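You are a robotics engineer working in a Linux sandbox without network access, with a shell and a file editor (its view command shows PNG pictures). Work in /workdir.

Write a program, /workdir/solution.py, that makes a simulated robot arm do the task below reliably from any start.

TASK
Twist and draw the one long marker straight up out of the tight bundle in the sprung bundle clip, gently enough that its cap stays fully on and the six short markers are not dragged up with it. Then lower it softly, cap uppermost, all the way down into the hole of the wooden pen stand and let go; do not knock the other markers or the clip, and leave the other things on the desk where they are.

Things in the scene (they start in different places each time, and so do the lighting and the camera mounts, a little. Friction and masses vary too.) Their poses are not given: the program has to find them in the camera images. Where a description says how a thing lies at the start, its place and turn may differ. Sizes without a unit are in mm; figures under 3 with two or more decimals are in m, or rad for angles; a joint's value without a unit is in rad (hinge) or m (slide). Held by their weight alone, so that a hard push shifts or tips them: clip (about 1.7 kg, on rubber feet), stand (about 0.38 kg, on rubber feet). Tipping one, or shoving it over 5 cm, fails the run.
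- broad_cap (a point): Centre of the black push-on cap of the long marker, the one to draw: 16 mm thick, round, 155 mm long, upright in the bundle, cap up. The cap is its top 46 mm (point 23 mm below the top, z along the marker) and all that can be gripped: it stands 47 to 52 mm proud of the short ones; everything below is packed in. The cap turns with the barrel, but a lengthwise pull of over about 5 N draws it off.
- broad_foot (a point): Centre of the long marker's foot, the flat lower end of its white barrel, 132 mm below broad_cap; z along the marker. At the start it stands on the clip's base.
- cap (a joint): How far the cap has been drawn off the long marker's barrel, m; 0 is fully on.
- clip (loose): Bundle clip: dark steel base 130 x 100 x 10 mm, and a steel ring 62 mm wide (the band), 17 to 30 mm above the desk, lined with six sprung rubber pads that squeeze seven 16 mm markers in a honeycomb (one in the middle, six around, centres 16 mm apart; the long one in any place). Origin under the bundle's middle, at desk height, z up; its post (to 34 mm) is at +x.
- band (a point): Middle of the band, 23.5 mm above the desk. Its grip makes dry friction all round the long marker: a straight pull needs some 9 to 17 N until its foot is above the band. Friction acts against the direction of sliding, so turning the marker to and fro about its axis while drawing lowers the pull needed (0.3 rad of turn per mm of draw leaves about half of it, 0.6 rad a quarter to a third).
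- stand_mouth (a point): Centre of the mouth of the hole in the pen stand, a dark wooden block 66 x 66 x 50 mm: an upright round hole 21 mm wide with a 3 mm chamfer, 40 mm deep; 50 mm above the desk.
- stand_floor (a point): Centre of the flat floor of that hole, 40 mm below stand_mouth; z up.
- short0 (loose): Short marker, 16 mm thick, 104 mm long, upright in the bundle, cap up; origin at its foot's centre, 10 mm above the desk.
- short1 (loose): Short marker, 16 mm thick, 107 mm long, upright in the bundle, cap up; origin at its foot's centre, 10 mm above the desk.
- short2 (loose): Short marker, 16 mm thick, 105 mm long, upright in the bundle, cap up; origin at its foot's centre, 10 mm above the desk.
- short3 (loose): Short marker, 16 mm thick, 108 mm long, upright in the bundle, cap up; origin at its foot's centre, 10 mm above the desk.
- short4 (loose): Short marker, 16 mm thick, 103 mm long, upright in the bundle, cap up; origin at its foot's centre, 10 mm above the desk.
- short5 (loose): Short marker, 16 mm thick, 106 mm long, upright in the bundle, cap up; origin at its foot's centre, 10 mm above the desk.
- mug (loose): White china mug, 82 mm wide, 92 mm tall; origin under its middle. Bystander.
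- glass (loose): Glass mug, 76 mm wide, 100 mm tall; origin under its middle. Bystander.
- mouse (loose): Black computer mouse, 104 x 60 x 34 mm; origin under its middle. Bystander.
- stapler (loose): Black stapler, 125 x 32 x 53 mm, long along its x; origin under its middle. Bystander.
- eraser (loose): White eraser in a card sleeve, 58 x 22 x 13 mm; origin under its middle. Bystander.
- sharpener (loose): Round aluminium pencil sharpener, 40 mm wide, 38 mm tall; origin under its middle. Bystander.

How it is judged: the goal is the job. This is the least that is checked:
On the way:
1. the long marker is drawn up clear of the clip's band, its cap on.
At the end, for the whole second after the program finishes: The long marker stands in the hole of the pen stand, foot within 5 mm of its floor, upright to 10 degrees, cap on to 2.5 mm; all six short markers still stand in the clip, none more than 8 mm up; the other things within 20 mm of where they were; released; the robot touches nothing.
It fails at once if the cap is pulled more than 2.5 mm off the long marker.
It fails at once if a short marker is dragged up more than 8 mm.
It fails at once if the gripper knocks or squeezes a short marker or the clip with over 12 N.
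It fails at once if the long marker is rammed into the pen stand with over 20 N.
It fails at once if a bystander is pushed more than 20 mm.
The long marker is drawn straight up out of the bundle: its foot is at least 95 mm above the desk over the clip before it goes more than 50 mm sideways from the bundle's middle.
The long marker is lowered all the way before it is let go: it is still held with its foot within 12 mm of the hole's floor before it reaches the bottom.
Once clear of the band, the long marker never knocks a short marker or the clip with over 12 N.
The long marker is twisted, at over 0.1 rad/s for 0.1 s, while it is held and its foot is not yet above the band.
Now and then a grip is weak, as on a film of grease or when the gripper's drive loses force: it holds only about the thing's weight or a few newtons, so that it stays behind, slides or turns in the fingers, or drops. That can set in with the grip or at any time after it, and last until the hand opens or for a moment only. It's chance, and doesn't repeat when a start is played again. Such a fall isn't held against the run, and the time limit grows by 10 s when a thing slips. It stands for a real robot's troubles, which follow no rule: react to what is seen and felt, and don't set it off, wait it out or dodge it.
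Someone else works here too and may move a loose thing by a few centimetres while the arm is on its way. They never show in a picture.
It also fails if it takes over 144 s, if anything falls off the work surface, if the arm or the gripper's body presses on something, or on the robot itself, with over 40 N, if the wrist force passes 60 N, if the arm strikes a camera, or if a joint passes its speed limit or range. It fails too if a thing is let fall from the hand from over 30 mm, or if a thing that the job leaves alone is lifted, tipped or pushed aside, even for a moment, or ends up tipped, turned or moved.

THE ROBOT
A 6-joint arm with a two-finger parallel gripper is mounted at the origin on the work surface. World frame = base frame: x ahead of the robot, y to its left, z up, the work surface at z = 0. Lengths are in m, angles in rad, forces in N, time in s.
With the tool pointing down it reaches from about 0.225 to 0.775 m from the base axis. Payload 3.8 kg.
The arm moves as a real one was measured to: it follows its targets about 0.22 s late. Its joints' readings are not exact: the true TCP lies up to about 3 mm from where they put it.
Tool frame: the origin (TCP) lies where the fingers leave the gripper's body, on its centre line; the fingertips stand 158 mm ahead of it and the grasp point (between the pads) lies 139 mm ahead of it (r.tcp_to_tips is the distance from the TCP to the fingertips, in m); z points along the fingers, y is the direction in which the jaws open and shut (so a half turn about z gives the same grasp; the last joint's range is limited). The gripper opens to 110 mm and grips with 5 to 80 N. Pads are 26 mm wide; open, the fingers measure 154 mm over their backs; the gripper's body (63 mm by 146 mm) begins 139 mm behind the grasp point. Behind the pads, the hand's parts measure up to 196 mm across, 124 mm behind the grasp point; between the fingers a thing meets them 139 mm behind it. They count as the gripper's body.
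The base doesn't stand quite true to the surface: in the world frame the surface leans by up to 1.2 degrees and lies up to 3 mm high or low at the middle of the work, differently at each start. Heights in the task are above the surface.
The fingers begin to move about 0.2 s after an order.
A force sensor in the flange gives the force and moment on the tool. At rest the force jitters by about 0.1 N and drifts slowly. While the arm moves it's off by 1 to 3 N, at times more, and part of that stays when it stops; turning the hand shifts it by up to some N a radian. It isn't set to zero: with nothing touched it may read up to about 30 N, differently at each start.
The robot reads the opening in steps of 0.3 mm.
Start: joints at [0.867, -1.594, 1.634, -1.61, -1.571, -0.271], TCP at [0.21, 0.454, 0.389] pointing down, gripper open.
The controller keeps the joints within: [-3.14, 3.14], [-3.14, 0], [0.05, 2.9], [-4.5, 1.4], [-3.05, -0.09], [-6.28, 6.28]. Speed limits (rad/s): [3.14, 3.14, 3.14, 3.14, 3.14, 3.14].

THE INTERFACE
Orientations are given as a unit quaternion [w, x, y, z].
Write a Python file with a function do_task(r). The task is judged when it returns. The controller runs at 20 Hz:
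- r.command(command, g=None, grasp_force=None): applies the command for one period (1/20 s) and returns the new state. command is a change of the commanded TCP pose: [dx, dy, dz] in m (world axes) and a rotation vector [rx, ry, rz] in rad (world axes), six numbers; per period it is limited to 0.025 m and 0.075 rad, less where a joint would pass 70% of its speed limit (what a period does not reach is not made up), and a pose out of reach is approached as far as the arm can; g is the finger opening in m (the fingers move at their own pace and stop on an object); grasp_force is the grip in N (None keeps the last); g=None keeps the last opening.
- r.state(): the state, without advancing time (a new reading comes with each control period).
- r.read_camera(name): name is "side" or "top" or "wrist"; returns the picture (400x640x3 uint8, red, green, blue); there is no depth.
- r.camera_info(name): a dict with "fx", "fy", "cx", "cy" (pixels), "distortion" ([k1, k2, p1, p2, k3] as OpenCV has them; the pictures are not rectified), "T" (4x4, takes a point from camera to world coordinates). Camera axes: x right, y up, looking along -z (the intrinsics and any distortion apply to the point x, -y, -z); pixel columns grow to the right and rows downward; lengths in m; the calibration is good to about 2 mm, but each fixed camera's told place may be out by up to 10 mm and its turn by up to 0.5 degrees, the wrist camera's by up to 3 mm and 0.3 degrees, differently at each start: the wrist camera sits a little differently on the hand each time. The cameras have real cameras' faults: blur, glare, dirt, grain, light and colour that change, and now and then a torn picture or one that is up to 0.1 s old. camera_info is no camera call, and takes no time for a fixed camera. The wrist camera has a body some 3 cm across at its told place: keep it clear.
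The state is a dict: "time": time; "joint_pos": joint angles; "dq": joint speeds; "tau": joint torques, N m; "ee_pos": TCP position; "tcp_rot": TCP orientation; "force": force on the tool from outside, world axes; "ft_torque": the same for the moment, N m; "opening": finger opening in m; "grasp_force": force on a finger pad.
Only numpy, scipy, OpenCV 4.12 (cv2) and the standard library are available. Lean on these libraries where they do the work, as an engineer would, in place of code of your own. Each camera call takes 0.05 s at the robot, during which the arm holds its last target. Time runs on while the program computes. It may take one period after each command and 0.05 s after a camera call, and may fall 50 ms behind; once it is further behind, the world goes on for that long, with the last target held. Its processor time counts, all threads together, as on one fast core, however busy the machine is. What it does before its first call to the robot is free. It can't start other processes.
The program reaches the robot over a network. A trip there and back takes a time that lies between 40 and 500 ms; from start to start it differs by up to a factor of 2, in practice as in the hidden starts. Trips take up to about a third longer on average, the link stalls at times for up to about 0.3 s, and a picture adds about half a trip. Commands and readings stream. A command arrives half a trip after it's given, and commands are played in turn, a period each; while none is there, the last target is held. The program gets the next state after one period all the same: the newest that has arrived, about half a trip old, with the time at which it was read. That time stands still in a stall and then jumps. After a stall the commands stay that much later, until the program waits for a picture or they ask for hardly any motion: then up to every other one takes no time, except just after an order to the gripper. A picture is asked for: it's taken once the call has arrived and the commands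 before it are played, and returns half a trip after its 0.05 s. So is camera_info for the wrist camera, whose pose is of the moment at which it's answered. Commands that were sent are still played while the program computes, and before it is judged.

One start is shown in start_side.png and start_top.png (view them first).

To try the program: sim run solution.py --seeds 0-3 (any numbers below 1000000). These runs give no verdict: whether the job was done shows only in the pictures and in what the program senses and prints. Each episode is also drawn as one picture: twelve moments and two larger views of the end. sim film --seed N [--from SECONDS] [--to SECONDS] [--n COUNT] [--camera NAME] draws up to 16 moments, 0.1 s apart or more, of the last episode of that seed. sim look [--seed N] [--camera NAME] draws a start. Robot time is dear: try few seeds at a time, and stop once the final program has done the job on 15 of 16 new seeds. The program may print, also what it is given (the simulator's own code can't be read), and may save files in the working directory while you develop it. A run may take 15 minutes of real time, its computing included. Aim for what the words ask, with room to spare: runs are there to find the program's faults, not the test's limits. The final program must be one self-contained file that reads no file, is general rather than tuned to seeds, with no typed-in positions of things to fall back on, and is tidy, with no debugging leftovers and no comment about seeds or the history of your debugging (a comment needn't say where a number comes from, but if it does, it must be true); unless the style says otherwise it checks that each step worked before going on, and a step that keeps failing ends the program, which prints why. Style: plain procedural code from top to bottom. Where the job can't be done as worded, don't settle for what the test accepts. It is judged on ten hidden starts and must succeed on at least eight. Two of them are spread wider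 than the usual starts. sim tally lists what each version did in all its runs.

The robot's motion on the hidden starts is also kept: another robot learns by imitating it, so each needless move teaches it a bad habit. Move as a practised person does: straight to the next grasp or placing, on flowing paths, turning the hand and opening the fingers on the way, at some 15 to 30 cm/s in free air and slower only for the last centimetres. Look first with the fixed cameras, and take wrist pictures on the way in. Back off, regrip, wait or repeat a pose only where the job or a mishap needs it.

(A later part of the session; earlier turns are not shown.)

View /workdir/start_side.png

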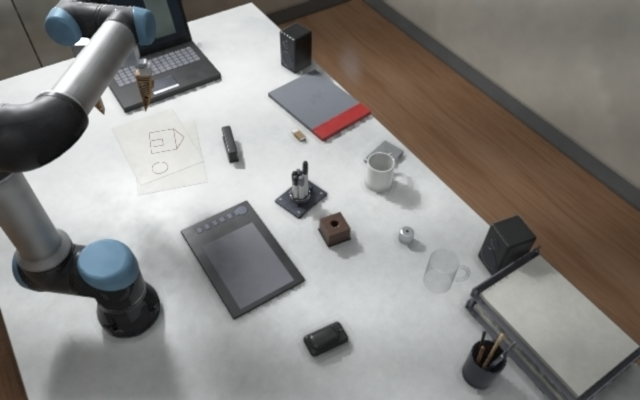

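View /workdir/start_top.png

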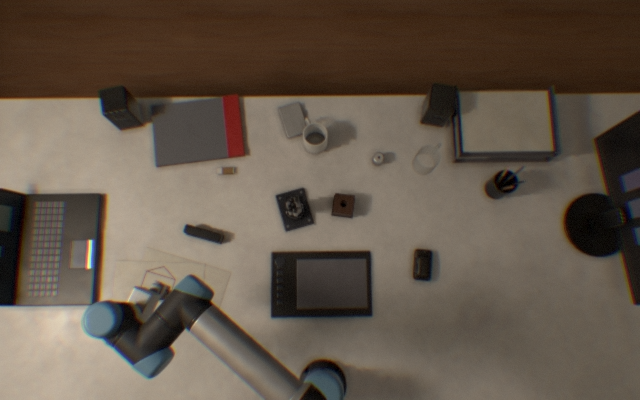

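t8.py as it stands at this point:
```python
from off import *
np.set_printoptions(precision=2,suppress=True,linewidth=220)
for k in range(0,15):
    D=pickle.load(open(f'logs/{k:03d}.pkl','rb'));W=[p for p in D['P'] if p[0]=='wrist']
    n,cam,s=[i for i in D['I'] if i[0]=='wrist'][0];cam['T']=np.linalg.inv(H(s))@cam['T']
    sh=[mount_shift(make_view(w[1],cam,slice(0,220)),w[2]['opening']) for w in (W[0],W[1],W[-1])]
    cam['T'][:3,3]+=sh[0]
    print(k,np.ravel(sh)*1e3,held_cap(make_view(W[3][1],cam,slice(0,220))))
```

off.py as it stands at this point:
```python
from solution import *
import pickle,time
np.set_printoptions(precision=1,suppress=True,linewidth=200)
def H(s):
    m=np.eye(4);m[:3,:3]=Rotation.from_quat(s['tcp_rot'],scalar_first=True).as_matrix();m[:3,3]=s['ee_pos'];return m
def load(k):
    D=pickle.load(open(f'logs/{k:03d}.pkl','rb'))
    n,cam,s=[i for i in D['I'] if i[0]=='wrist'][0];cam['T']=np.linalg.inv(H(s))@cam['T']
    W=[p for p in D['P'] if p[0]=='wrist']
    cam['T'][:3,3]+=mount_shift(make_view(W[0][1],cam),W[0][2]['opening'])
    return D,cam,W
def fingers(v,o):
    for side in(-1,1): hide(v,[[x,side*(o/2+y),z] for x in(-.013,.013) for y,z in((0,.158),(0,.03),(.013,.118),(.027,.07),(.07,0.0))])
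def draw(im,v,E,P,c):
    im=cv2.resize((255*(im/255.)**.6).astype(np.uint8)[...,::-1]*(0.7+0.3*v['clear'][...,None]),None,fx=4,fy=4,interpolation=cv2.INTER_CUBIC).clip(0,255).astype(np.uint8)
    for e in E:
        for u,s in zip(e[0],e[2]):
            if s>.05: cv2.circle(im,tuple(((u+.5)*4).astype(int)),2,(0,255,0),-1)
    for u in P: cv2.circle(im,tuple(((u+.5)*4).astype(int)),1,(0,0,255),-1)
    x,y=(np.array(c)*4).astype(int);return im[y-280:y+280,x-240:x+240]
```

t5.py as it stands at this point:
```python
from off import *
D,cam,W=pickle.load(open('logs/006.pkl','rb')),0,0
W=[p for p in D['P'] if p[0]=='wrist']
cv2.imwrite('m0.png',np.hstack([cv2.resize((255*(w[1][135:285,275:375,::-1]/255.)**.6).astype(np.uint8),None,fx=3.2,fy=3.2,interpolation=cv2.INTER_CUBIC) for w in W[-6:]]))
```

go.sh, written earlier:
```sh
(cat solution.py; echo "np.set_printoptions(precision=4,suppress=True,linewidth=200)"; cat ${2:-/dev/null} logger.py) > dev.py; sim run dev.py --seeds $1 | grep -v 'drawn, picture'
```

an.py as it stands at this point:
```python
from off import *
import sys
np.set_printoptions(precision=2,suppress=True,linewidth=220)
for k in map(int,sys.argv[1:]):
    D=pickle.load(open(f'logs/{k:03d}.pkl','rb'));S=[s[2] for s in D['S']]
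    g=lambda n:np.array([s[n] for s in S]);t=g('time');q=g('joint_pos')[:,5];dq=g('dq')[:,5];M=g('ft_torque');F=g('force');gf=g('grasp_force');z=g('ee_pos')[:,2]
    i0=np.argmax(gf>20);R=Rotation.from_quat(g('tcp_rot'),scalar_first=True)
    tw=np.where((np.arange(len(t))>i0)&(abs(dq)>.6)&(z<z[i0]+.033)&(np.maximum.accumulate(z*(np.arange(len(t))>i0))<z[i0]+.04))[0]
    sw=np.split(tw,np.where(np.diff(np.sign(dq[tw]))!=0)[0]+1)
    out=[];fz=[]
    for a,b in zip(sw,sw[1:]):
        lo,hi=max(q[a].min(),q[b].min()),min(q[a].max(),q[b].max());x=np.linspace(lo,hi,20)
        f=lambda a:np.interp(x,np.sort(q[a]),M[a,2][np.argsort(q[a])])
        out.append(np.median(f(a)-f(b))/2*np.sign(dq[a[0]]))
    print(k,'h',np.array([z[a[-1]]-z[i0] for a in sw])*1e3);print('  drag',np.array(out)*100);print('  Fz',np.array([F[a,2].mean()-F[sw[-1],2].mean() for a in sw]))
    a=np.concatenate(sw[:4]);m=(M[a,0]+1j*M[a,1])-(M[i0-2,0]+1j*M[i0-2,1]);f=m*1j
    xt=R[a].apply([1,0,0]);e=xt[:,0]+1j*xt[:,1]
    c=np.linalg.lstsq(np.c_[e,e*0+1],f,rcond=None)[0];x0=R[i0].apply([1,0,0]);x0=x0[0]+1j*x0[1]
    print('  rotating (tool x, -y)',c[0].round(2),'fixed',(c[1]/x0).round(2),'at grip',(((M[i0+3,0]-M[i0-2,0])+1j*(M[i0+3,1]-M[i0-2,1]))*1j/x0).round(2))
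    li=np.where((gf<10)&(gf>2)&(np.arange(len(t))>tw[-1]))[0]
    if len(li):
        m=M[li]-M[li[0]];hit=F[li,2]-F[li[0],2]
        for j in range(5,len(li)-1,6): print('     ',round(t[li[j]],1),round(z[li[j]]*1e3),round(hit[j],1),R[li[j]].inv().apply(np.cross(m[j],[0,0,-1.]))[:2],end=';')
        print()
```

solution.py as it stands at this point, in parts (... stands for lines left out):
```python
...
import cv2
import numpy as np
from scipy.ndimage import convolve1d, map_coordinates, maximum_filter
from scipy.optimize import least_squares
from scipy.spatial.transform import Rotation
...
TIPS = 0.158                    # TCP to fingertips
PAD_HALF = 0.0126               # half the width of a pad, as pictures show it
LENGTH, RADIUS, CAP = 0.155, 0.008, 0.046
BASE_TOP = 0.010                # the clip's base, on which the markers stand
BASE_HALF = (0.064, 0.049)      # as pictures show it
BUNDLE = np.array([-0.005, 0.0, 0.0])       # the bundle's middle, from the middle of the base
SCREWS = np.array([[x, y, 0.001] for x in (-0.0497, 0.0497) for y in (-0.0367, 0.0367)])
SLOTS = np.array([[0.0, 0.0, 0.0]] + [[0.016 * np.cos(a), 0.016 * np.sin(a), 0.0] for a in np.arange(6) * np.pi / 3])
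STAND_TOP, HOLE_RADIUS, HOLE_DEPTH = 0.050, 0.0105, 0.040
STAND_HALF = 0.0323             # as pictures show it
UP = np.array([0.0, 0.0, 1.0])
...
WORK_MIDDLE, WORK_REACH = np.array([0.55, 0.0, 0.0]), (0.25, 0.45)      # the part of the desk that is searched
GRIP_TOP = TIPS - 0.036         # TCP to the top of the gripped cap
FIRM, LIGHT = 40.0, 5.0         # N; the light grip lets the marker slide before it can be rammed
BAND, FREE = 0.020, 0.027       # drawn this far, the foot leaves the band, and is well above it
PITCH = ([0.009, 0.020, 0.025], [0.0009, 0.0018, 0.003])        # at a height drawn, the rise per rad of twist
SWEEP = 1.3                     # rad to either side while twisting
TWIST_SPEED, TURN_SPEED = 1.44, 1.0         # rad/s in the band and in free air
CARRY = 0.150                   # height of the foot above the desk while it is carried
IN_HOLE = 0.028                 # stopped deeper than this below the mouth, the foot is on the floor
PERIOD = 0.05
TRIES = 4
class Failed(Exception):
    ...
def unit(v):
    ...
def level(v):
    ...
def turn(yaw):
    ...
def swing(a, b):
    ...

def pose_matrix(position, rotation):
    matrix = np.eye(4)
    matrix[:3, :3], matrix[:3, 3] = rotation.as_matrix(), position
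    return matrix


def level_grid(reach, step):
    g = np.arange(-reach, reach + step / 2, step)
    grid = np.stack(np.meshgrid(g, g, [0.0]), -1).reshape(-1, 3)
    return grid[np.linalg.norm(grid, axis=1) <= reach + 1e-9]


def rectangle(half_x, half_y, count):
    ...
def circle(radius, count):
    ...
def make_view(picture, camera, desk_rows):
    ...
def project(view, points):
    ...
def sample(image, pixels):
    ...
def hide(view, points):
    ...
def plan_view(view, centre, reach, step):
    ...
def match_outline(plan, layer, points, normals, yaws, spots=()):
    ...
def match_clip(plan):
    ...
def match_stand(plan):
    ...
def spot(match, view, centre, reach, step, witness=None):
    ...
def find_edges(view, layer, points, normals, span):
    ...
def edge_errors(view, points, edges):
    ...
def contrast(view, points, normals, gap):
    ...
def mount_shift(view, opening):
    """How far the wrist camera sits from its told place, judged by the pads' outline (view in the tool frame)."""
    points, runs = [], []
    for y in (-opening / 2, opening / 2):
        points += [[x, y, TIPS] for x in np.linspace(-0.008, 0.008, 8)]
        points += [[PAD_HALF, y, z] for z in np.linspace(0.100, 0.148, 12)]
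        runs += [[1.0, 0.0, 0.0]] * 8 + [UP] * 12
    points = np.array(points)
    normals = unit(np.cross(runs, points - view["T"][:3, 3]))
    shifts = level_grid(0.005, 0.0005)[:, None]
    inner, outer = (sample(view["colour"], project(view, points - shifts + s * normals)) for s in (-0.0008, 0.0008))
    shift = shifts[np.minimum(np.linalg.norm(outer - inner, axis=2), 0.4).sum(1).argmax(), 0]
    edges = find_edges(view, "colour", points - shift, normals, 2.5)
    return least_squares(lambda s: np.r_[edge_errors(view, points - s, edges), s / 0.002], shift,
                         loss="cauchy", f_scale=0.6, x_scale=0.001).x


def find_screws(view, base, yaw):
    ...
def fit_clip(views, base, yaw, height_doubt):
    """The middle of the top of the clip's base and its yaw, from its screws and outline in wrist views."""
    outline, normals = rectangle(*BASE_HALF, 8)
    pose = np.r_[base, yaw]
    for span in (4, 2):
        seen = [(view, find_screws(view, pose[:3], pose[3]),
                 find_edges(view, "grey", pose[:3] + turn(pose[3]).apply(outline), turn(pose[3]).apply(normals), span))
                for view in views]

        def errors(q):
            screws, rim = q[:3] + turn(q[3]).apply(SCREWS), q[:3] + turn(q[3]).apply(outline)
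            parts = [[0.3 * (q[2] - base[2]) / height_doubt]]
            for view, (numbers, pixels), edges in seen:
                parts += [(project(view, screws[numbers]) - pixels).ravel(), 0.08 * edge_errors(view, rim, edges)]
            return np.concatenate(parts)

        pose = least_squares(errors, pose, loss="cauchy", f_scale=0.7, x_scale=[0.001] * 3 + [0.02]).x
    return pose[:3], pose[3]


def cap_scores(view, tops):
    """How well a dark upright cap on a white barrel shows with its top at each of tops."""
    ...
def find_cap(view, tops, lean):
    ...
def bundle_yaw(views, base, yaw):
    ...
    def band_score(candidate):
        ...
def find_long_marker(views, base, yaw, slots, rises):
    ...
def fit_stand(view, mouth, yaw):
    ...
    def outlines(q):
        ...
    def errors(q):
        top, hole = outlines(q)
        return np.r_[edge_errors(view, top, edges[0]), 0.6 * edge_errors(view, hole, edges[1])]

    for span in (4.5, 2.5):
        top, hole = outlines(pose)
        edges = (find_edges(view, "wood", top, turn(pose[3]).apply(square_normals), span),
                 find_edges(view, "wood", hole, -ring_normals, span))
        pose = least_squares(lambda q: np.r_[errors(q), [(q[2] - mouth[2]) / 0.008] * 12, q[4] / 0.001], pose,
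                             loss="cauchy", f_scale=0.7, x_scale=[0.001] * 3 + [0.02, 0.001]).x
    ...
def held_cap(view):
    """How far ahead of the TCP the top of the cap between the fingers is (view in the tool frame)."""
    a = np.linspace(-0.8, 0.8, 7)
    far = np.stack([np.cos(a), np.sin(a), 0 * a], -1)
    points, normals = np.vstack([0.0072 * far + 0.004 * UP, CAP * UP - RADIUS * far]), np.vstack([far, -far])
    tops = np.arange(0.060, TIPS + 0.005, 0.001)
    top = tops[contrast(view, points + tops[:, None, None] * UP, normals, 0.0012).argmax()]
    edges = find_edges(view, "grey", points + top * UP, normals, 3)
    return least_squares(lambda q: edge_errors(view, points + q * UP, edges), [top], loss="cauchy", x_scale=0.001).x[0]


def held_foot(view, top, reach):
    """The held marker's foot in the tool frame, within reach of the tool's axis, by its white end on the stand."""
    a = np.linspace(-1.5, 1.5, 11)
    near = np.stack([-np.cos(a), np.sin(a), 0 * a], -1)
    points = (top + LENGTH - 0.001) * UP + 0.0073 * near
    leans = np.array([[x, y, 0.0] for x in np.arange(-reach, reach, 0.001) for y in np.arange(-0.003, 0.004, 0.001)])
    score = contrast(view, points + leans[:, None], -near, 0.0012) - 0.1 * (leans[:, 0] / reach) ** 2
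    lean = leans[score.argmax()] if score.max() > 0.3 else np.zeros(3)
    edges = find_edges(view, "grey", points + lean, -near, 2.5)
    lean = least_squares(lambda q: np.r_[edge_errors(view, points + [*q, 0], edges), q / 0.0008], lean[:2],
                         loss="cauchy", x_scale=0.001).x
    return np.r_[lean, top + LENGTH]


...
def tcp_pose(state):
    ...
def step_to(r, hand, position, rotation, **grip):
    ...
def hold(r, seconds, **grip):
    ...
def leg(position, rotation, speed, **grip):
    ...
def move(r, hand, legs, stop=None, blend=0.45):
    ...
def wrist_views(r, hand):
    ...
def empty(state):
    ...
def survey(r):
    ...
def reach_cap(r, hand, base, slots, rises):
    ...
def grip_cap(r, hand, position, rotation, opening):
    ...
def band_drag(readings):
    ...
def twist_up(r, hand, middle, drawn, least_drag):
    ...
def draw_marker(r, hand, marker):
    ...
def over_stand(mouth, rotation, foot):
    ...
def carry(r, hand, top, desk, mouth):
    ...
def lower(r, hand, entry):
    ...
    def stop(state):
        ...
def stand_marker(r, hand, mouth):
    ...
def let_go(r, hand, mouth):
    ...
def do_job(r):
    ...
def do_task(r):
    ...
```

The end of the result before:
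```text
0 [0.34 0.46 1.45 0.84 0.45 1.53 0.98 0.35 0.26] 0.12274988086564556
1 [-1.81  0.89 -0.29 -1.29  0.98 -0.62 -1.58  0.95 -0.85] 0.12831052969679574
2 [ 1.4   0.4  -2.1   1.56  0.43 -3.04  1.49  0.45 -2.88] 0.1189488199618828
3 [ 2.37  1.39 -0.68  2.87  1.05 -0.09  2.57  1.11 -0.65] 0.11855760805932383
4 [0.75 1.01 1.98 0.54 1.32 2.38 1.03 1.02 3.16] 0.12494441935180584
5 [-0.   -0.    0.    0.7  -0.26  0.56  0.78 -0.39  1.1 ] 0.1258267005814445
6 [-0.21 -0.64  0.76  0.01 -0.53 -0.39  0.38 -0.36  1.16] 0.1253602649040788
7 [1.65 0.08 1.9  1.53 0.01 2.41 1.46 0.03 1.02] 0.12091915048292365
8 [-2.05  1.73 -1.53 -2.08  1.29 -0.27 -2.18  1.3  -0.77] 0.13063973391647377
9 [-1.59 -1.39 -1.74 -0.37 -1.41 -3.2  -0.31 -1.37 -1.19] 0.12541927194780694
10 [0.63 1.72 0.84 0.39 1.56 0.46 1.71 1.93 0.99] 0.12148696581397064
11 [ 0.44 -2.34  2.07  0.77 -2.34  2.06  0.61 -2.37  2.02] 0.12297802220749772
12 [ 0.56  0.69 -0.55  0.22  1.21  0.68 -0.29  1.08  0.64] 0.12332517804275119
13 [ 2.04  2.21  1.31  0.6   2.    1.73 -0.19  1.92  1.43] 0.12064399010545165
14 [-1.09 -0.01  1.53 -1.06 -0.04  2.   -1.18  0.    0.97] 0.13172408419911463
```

```bash
cd /workdir; python3 - <<'E'
s=open('solution.py').read()
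def sub(a,b):
    global s
    assert a in s,a
    s=s.replace(a,b)
sub('''def level_grid''','''def refine(errors, start, scale=0.001):
    """The values near start that best fit errors (in pixels), little swayed by outliers."""
    step = least_squares(lambda x: errors(start + x * scale), np.zeros(len(start)), loss="cauchy", f_scale=0.7).x
    return start + step * scale


def level_grid''')
sub('''least_squares(lambda s: np.r_[edge_errors(view, points - s, edges), s / 0.002], shift,
                         loss="cauchy", f_scale=0.6, x_scale=0.001).x''','refine(lambda s: np.r_[edge_errors(view, points - s, edges), s / 0.002], shift)')
sub('least_squares(errors, pose, loss="cauchy", f_scale=0.7, x_scale=[0.001] * 3 + [0.02]).x','refine(errors, pose, [0.001, 0.001, 0.001, 0.02])')
sub('''least_squares(lambda q: np.r_[errors(q), [(q[2] - mouth[2]) / 0.008] * 12, q[4] / 0.001], pose,
                             loss="cauchy", f_scale=0.7, x_scale=[0.001] * 3 + [0.02, 0.001]).x''','''refine(lambda q: np.r_[errors(q), [(q[2] - mouth[2]) / 0.008] * 12, q[4] / 0.001], pose,
                      [0.001, 0.001, 0.001, 0.02, 0.001])''')
sub('least_squares(lambda q: edge_errors(view, points + q * UP, edges), [top], loss="cauchy", x_scale=0.001).x[0]','refine(lambda q: edge_errors(view, points + q * UP, edges), [top])[0]')
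sub('''least_squares(lambda q: np.r_[edge_errors(view, points + [*q, 0], edges), q / 0.0008], lean[:2],
                         loss="cauchy", x_scale=0.001).x''','refine(lambda q: np.r_[edge_errors(view, points + [*q, 0], edges), q / 0.0008], lean[:2])')
open('solution.py','w').write(s)
E
python3 t8.py | sed -n 6p
cat > inj.py <<'E'

_plain = do_task
class _Weak:
    """Test rig: slackens the fingers from T0 until T1 or until the program opens the hand."""
    def __init__(s,r,T0,T1): s.r=r;s.T0=T0;s.T1=T1;s.on=0;s.t=None;s.tcp_to_tips=r.tcp_to_tips
    def state(s): return s.r.state()
    def read_camera(s,n): return s.r.read_camera(n)
    def camera_info(s,n): return s.r.camera_info(n)
    def command(s,c,**k):
        now=s.r.state()['time']
        if k.get('g')==0 and s.t is None: s.t=now
        if s.t is not None:
            if s.on==0 and now-s.t>s.T0: s.on=1;k=dict(k,g=0.0158);print('INJECT',now)
            elif s.on==1 and k.get('g'): s.on=2
            elif s.on==1 and now-s.t>s.T1: s.on=2;k=dict(k,g=0.0);print('RESTORE',now)
        return s.r.command(c,**k)
def do_task(r): _plain(_Weak(r,T0,T1))
E
bash go.sh 17-20; (cat inj.py; echo "T0,T1=5,99")>i1.py; bash go.sh 21 i1.py;  (cat inj.py; echo "T0,T1=14,99")>i1.py; bash go.sh 22 i1.py
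```

```text
5 [ 0.23 -0.14  0.88  0.7  -0.26  0.57  0.77 -0.39  1.07] 0.1264671006235199
seed 17: ran (41.99 s, 0.4 s of it while the program computed)
  peaks (forces smoothed over 0.04 s; joint_speed as a share of its limit): {'wrist_N': 10.71, 'joint_speed': 0.44}
  printed:
    DBG long [0.6115 0.1833 0.0114] -0.1714945693496737 0 0.0 [ 0.0012 -0.003   0.155 ] 0.598492474269867
    DBG long [0.6102 0.1856 0.015 ] -0.16272425651639258 0 0.0 [ 0.    -0.003  0.155] 0.5768263769149781
    DBG grip 0.1248220585034753 0.013072 39.99986406764947
    DBG sweep 0.9 inf;DBG sweep 3.0 0.036;DBG sweep 5.1 0.029;DBG sweep 7.1 0.031;DBG sweep 9.2 0.029;DBG sweep 11.5 0.032;DBG sweep 14.3 0.028;DBG sweep 17.7 0.022;DBG sweep 21.9 0.022;DBG sweep 28.3 0.016;DBG drawn 0.02780314105850444 0.12529737808438243
    DBG stand 0.12523643348433408 [ 0.0002 -0.      0.2802] [ 0.5462 -0.2384  0.0515] [ 0.5522 -0.2424  0.0515] 0.717281 [ 0.5527 -0.2429  0.052 ] 61
    DBG depth [(38.1583, np.float64(0.04739942698182664))] 0.05275442805542163
    DBG end (np.int64(0), array([ 0.5505, -0.2429,  0.1665]), np.float64(0.39265897564888))
    the marker stands in the pen stand
    log 15
seed 18: ran (44.83 s, 0.38 s of it while the program computed)
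  peaks (forces smoothed over 0.04 s; joint_speed as a share of its limit): {'wrist_N': 11.2, 'joint_speed': 0.45}; upsets: ['stand was moved 35 mm at 36.2 s']
  printed:
    DBG long [ 0.5191 -0.2246  0.0089] -0.5192849496371028 1 0.0 [-0.0018 -0.0012  0.155 ] 0.6826762756347656
    DBG long [ 0.5196 -0.2226  0.0113] -0.5075610769361382 1 0.0 [-0.003  -0.0018  0.155 ] 0.6607446228981018
    DBG grip 0.12669183111261484 0.013072 40.00009340525139
    DBG sweep 0.9 inf;DBG sweep 3.0 0.1;DBG sweep 5.1 0.085;DBG sweep 7.1 0.09;DBG sweep 9.2 0.081;DBG sweep 11.5 0.072;DBG sweep 14.3 0.067;DBG sweep 17.7 0.062;DBG sweep 21.9 0.035;DBG sweep 28.3 0.001;DBG drawn 0.02827846063941157 0.12510169077141395
    DBG stand 0.12654525865604901 [0.0003 0.0004 0.2815] [0.5876 0.2134 0.0504] [0.6136 0.2334 0.0504] 0.64578545 [0.6131 0.2321 0.0505] 59
    DBG depth [(40.6583, np.float64(0.04115183158555752))] 0.048238412350158966
    DBG end (np.int64(0), array([0.6109, 0.2343, 0.1654]), np.float64(0.31900080428123473))
    the marker stands in the pen stand
    log 17
seed 19: ran (42.45 s, 0.38 s of it while the program computed)
  peaks (forces smoothed over 0.04 s; joint_speed as a share of its limit): {'wrist_N': 10.87, 'joint_speed': 0.45}
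  printed:
    DBG long [ 0.62   -0.2194  0.0072] -0.5367303099192663 6 0.0 [-0.0018 -0.0024  0.155 ] 0.6872738432884216
    DBG long [ 0.6195 -0.2174  0.0098] -0.5366399234165485 6 0.0 [-0.0024 -0.0024  0.155 ] 0.6745050168991089
    DBG grip 0.12587073019532644 0.013072 39.99997218459612
    DBG sweep 0.9 inf;DBG sweep 3.0 0.072;DBG sweep 5.1 0.073;DBG sweep 7.1 0.068;DBG sweep 9.2 0.067;DBG sweep 11.5 0.064;DBG sweep 14.3 0.058;DBG sweep 17.7 0.05;DBG sweep 21.9 0.033;DBG sweep 28.3 0.003;DBG drawn 0.02827846063941157 0.125130194562401
    DBG stand 0.12520026349583036 [-0.0003  0.0001  0.2802] [0.6275 0.2946 0.0499] [0.6335 0.2906 0.0499] 0.63325214 [0.6311 0.2927 0.0518] 52
    DBG depth [(38.6667, np.float64(0.03990377879996193))] 0.04498067786922472
    DBG end (np.int64(0), array([0.6267, 0.2949, 0.1649]), np.float64(0.3683569278717041))
    the marker stands in the pen stand
    log 16
seed 20: ran (46.4 s, 0.34 s of it while the program computed)
  peaks (forces smoothed over 0.04 s; joint_speed as a share of its limit): {'wrist_N': 9.83, 'joint_speed': 0.45}; upsets: ['stand was moved 26 mm at 4.0 s']
  printed:
    DBG long [ 0.6653 -0.2411  0.0125] 0.023438087673512666 4 0.0 [-0.0018  0.      0.155 ] 0.5421321713447571
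    DBG long [ 0.665  -0.24    0.0143] 0.026742617453948413 4 0.0 [-0.0018  0.      0.155 ] 0.5317581021308899
    DBG grip 0.12668547311000297 0.013072 39.99736371883955
    DBG sweep 0.9 inf;DBG sweep 3.0 0.061;DBG sweep 5.1 0.075;DBG sweep 7.1 0.066;DBG sweep 9.2 0.065;DBG sweep 11.5 0.058;DBG sweep 14.3 0.056;DBG sweep 17.7 0.044;DBG sweep 21.9 0.032;DBG sweep 28.3 0.004;DBG drawn 0.028142559560609584 0.12682137418880496
    DBG stand 0.1265880440918479 [0.0006 0.0003 0.2816] [0.497  0.236  0.0513] [0.479  0.252  0.0513] 0.32122034 [0.479  0.2502 0.0501] 30
    DBG depth [(42.1417, np.float64(0.048636888638090126))] 0.05576916961737921
    DBG end (np.int64(0), array([0.479 , 0.248 , 0.1663]), np.float64(0.22744883291721343))
    the marker stands in the pen stand
    log 18
4 run
seed 21: ran (47.79 s, 0.39 s of it while the program computed)
  peaks (forces smoothed over 0.04 s; joint_speed as a share of its limit): {'wrist_N': 9.76, 'joint_speed': 0.45}
  printed:
    DBG long [0.4908 0.2474 0.0086] -0.5036198497519607 6 0.0 [0.003  0.0006 0.155 ] 0.7101449172973633
    DBG long [0.4907 0.2492 0.0104] -0.4911613937923597 6 0.0 [0.0024 0.     0.155 ] 0.7158959615707398
    DBG grip 0.12700461474894606 0.013072 40.0005946958845
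    DBG sweep 0.9 inf;DBG sweep 3.0 0.07;INJECT 12.5667
    DBG sweep 5.1 0.035;DBG drawn 0.0035519714764650307 0.12850701757562824
    the marker slipped 2 mm in the fingers: gripping anew
    DBG grip 0.1208063847721592 0.013072 39.99999985971954
    DBG sweep 5.6 inf;DBG sweep 7.7 0.061;DBG sweep 9.8 0.06;DBG sweep 12.2 0.055;DBG sweep 15.2 0.05;DBG sweep 18.7 0.041;DBG sweep 23.4 0.025;DBG sweep 30.2 0.001;DBG drawn 0.030154791340847743 0.12083020647636193
    DBG stand 0.12054818467565956 [-0.0008 -0.0006  0.2755] [ 0.6387 -0.0748  0.0501] [ 0.6427 -0.0708  0.0501] 0.6359866 [ 0.6417 -0.0718  0.0546] 52
    DBG depth [(43.7833, np.float64(0.04715473081130689))] 0.05293620999251941
    DBG end (np.int64(0), array([ 0.6373, -0.0762,  0.1651]), np.float64(0.35113096776008607))
    the marker stands in the pen stand
    log 19
1 run
seed 22: ran (46.05 s, 0.33 s of it while the program computed)
  peaks (forces smoothed over 0.04 s; joint_speed as a share of its limit): {'wrist_N': 4.89, 'joint_speed': 0.45}
  printed:
    DBG long [ 0.5393 -0.1982  0.0082] 0.1878462084792907 6 0.0 [ 0.0012 -0.0006  0.155 ] 0.6952968683242798
    DBG long [ 0.5392 -0.1977  0.0091] 0.1837548292222777 6 0.0 [ 0.0012 -0.0006  0.155 ] 0.6944376673698426
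    DBG grip 0.12582801672349173 0.013072 39.9976135318866
    DBG sweep 0.9 inf;DBG sweep 3.0 0.094;DBG sweep 5.1 0.079;DBG sweep 7.1 0.086;DBG sweep 9.2 0.077;DBG sweep 11.5 0.078;INJECT 22.7083
    DBG sweep 14.3 0.059;DBG sweep 17.7 0.015;DBG drawn 0.017679312112113828 0.1246880050126602
    DBG sweep 21.9 inf;DBG sweep 28.3 0.009;DBG drawn 0.028278460639411584 0.10814166428644713
    DBG stand 0.1393292931624504 [0.     0.     0.2943] [0.4992 0.1863 0.0497] [0.4972 0.1883 0.0497] 0.4886427 [0.4966 0.1884 0.0487] 44
    DBG depth [] 0.05599790230309565
    DBG end (np.int64(0), array([0.5076, 0.1796, 0.1647]), np.float64(0.4742669404029846))
    the marker stands in the pen stand
    log 20
1 run
```

```bash
cd /workdir; cat > t5.py <<'E'
from off import *
import sys
rows=[]
for k in map(int,sys.argv[1:]):
    D=pickle.load(open(f'logs/{k:03d}.pkl','rb'))
    W=[p for p in D['P'] if p[0]=='wrist'][-7:];W=W+W[-1:]*(7-len(W))
    rows.append(np.hstack([cv2.putText(cv2.resize((255*(w[1][130:300,275:375,::-1]/255.)**.6).astype(np.uint8),None,fx=2.8,fy=2.8,interpolation=cv2.INTER_CUBIC),f"{w[2]['time']:.1f}",(5,20),0,.6,(0,0,255),2) for w in W]))
cv2.imwrite('m0.png',np.vstack(rows))
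E
python3 t5.py 20 19 18; python3 an.py 15 16 17 18 19 20| grep rotat
```

View /workdir/m0.png

```text
  rotating (tool x, -y) (0.43+0.19j) fixed (-0.47+0.01j) at grip (0.09+0.07j)
  rotating (tool x, -y) (-0.59+0.06j) fixed (0.61+0.22j) at grip (0.09+0.07j)
  rotating (tool x, -y) (0.08+0.02j) fixed (-0.06+0.17j) at grip (0.01+0.02j)
  rotating (tool x, -y) (0.42-0.06j) fixed (-0.45+0.16j) at grip (0.07-0.11j)
  rotating (tool x, -y) (0.32-0.07j) fixed (-0.36-0.1j) at grip (0.12-0.19j)
  rotating (tool x, -y) (0.61-0.5j) fixed (-0.64+0.54j) at grip (0.04-0.2j)
```

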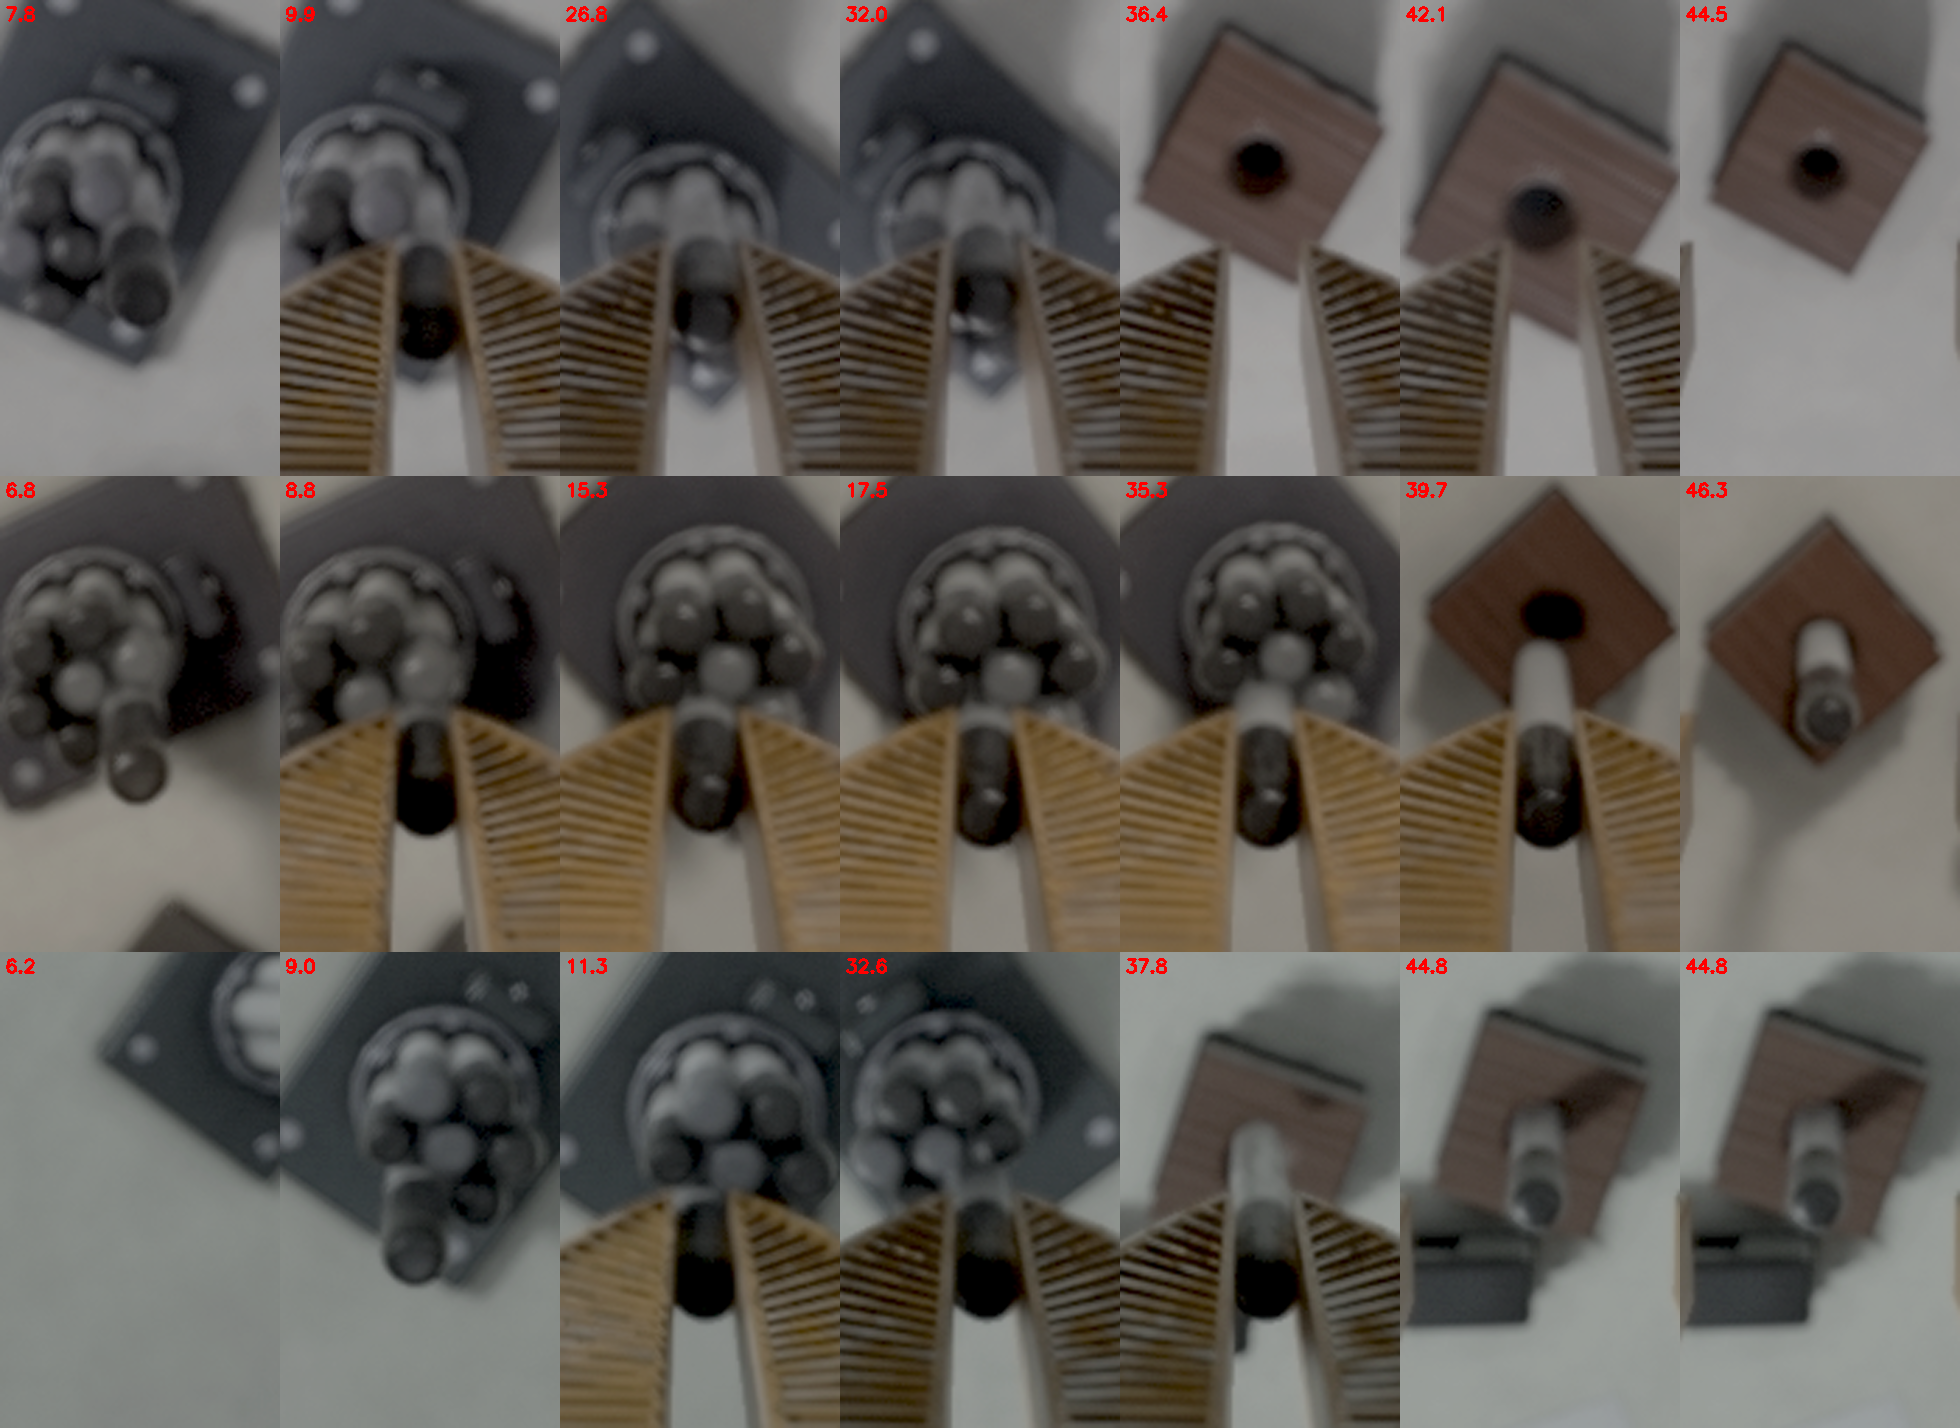

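```bash
cd /workdir; cat > t9.py <<'E'
from off import *
np.set_printoptions(precision=2,suppress=True,linewidth=220)
def hc(view):
    a = np.linspace(-0.8, 0.8, 7)
    far = np.stack([np.cos(a), np.sin(a), 0 * a], -1)
    points, normals = np.vstack([0.0072 * far + 0.004 * UP, CAP * UP - RADIUS * far]), np.vstack([far, -far])
    tops = np.arange(0.060, TIPS + 0.005, 0.001)[:,None,None]*UP
    dome=contrast(view, points[:7] + tops, normals[:7], 0.0012);rim=contrast(view, points[7:] + tops, normals[7:], 0.0012)
    dark=np.log(sample(view['grey'],project(view,tops+level_grid(.005,.00125)+.002*UP)).mean(1))
    sc=(dome+rim)/2-0.5*(dark-dark.min())
    k=sc.argmax();o=sc.copy();o[max(k-5,0):k+6]=-9
    return f'{tops[k,0,2]*1e3:.0f}({dome[k]:.2f} {rim[k]:.2f} {np.exp(dark[k]):.2f} m{sc[k]-o.max():.2f})'
for k in range(0,21):
    D=pickle.load(open(f'logs/{k:03d}.pkl','rb'));W=[p for p in D['P'] if p[0]=='wrist']
    n,cam,s=[i for i in D['I'] if i[0]=='wrist'][0];cam['T']=np.linalg.inv(H(s))@cam['T']
    cam['T'][:3,3]+=mount_shift(make_view(W[0][1],cam,slice(0,220)),W[0][2]['opening'])
    print(k,*[hc(make_view(w[1],cam,slice(0,220))) for w in W if w[2]['opening']<.02][-6:])
E
python3 t9.py
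```

```text
0 123(0.88 0.70 0.09 m0.34) 122(0.87 0.71 0.10 m0.23) 122(0.87 0.69 0.09 m0.22) 122(0.87 0.67 0.10 m0.22) 122(0.87 0.66 0.09 m0.21) 76(0.88 0.72 0.09 m0.42)
1 129(0.85 0.68 0.16 m0.28) 129(0.86 0.64 0.16 m0.32) 129(0.85 0.63 0.19 m0.33) 129(0.85 0.62 0.19 m0.32) 129(0.85 0.64 0.19 m0.29) 87(0.86 0.63 0.19 m0.53)
2 118(0.86 0.59 0.08 m0.33) 118(0.88 0.63 0.08 m0.36) 118(0.87 0.63 0.08 m0.34) 118(0.87 0.62 0.08 m0.33) 118(0.86 0.61 0.08 m0.31) 118(0.86 0.49 0.08 m0.36)
3 117(0.78 0.58 0.13 m0.43) 118(0.85 0.64 0.11 m0.38) 117(0.79 0.68 0.12 m0.30) 117(0.82 0.68 0.13 m0.24)
4 125(0.84 0.57 0.14 m0.30) 124(0.80 0.64 0.20 m0.48) 125(0.84 0.63 0.12 m0.29) 125(0.84 0.51 0.19 m0.26) 125(0.85 0.57 0.15 m0.19)
5 126(0.85 0.68 0.09 m0.40) 125(0.78 0.69 0.18 m0.38) 127(0.78 0.65 0.09 m0.35) 128(0.80 0.54 0.19 m0.33) 128(0.76 0.55 0.27 m0.24)
6 126(0.78 0.58 0.11 m0.18) 125(0.87 0.62 0.10 m0.18) 111(0.88 0.60 0.11 m0.24) 111(0.88 0.56 0.11 m0.26) 111(0.88 0.56 0.11 m0.26) 109(0.87 0.56 0.11 m0.21)
7 119(0.73 0.54 0.15 m0.44) 121(0.86 0.65 0.11 m0.35) 121(0.86 0.57 0.11 m0.30)
8 130(0.87 0.64 0.10 m0.34) 131(0.88 0.62 0.08 m0.25) 131(0.88 0.62 0.08 m0.26)
9 125(0.82 0.71 0.07 m0.21) 126(0.88 0.68 0.08 m0.19) 126(0.89 0.65 0.08 m0.22)
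10 121(0.80 0.61 0.23 m0.35) 121(0.81 0.65 0.20 m0.24) 122(0.85 0.51 0.22 m0.28) 94(0.84 0.51 0.21 m0.32)
11 121(0.75 0.67 0.19 m0.23) 123(0.84 0.65 0.17 m0.25) 123(0.89 0.62 0.09 m0.28)
12 123(0.77 0.67 0.14 m0.21) 124(0.84 0.64 0.15 m0.31) 124(0.87 0.55 0.12 m0.22)
13 119(0.80 0.50 0.13 m0.46) 121(0.88 0.53 0.07 m0.31) 120(0.87 0.53 0.07 m0.22)
14 131(0.72 0.72 0.19 m0.30) 132(0.79 0.69 0.16 m0.26) 132(0.87 0.69 0.14 m0.19)
15 125(0.82 0.71 0.09 m0.34) 127(0.85 0.63 0.14 m0.29) 126(0.88 0.56 0.11 m0.22)
16 125(0.84 0.69 0.11 m0.37) 126(0.87 0.65 0.13 m0.25) 126(0.87 0.64 0.12 m0.21)
17 126(0.77 0.69 0.22 m0.32) 126(0.81 0.65 0.18 m0.23) 127(0.85 0.59 0.17 m0.24)
18 127(0.87 0.65 0.10 m0.41) 127(0.87 0.68 0.10 m0.22) 127(0.85 0.59 0.10 m0.23)
19 127(0.87 0.66 0.10 m0.32) 127(0.79 0.70 0.16 m0.23) 120(0.84 0.72 0.15 m0.34) 120(0.85 0.74 0.16 m0.27) 120(0.86 0.72 0.15 m0.25)
20 126(0.82 0.65 0.09 m0.31) 138(0.59 0.36 0.18 m0.16) 151(0.58 0.39 0.19 m0.18) 162(0.05 -0.24 0.89 m0.01) 144(0.48 -0.02 0.45 m0.04)
```

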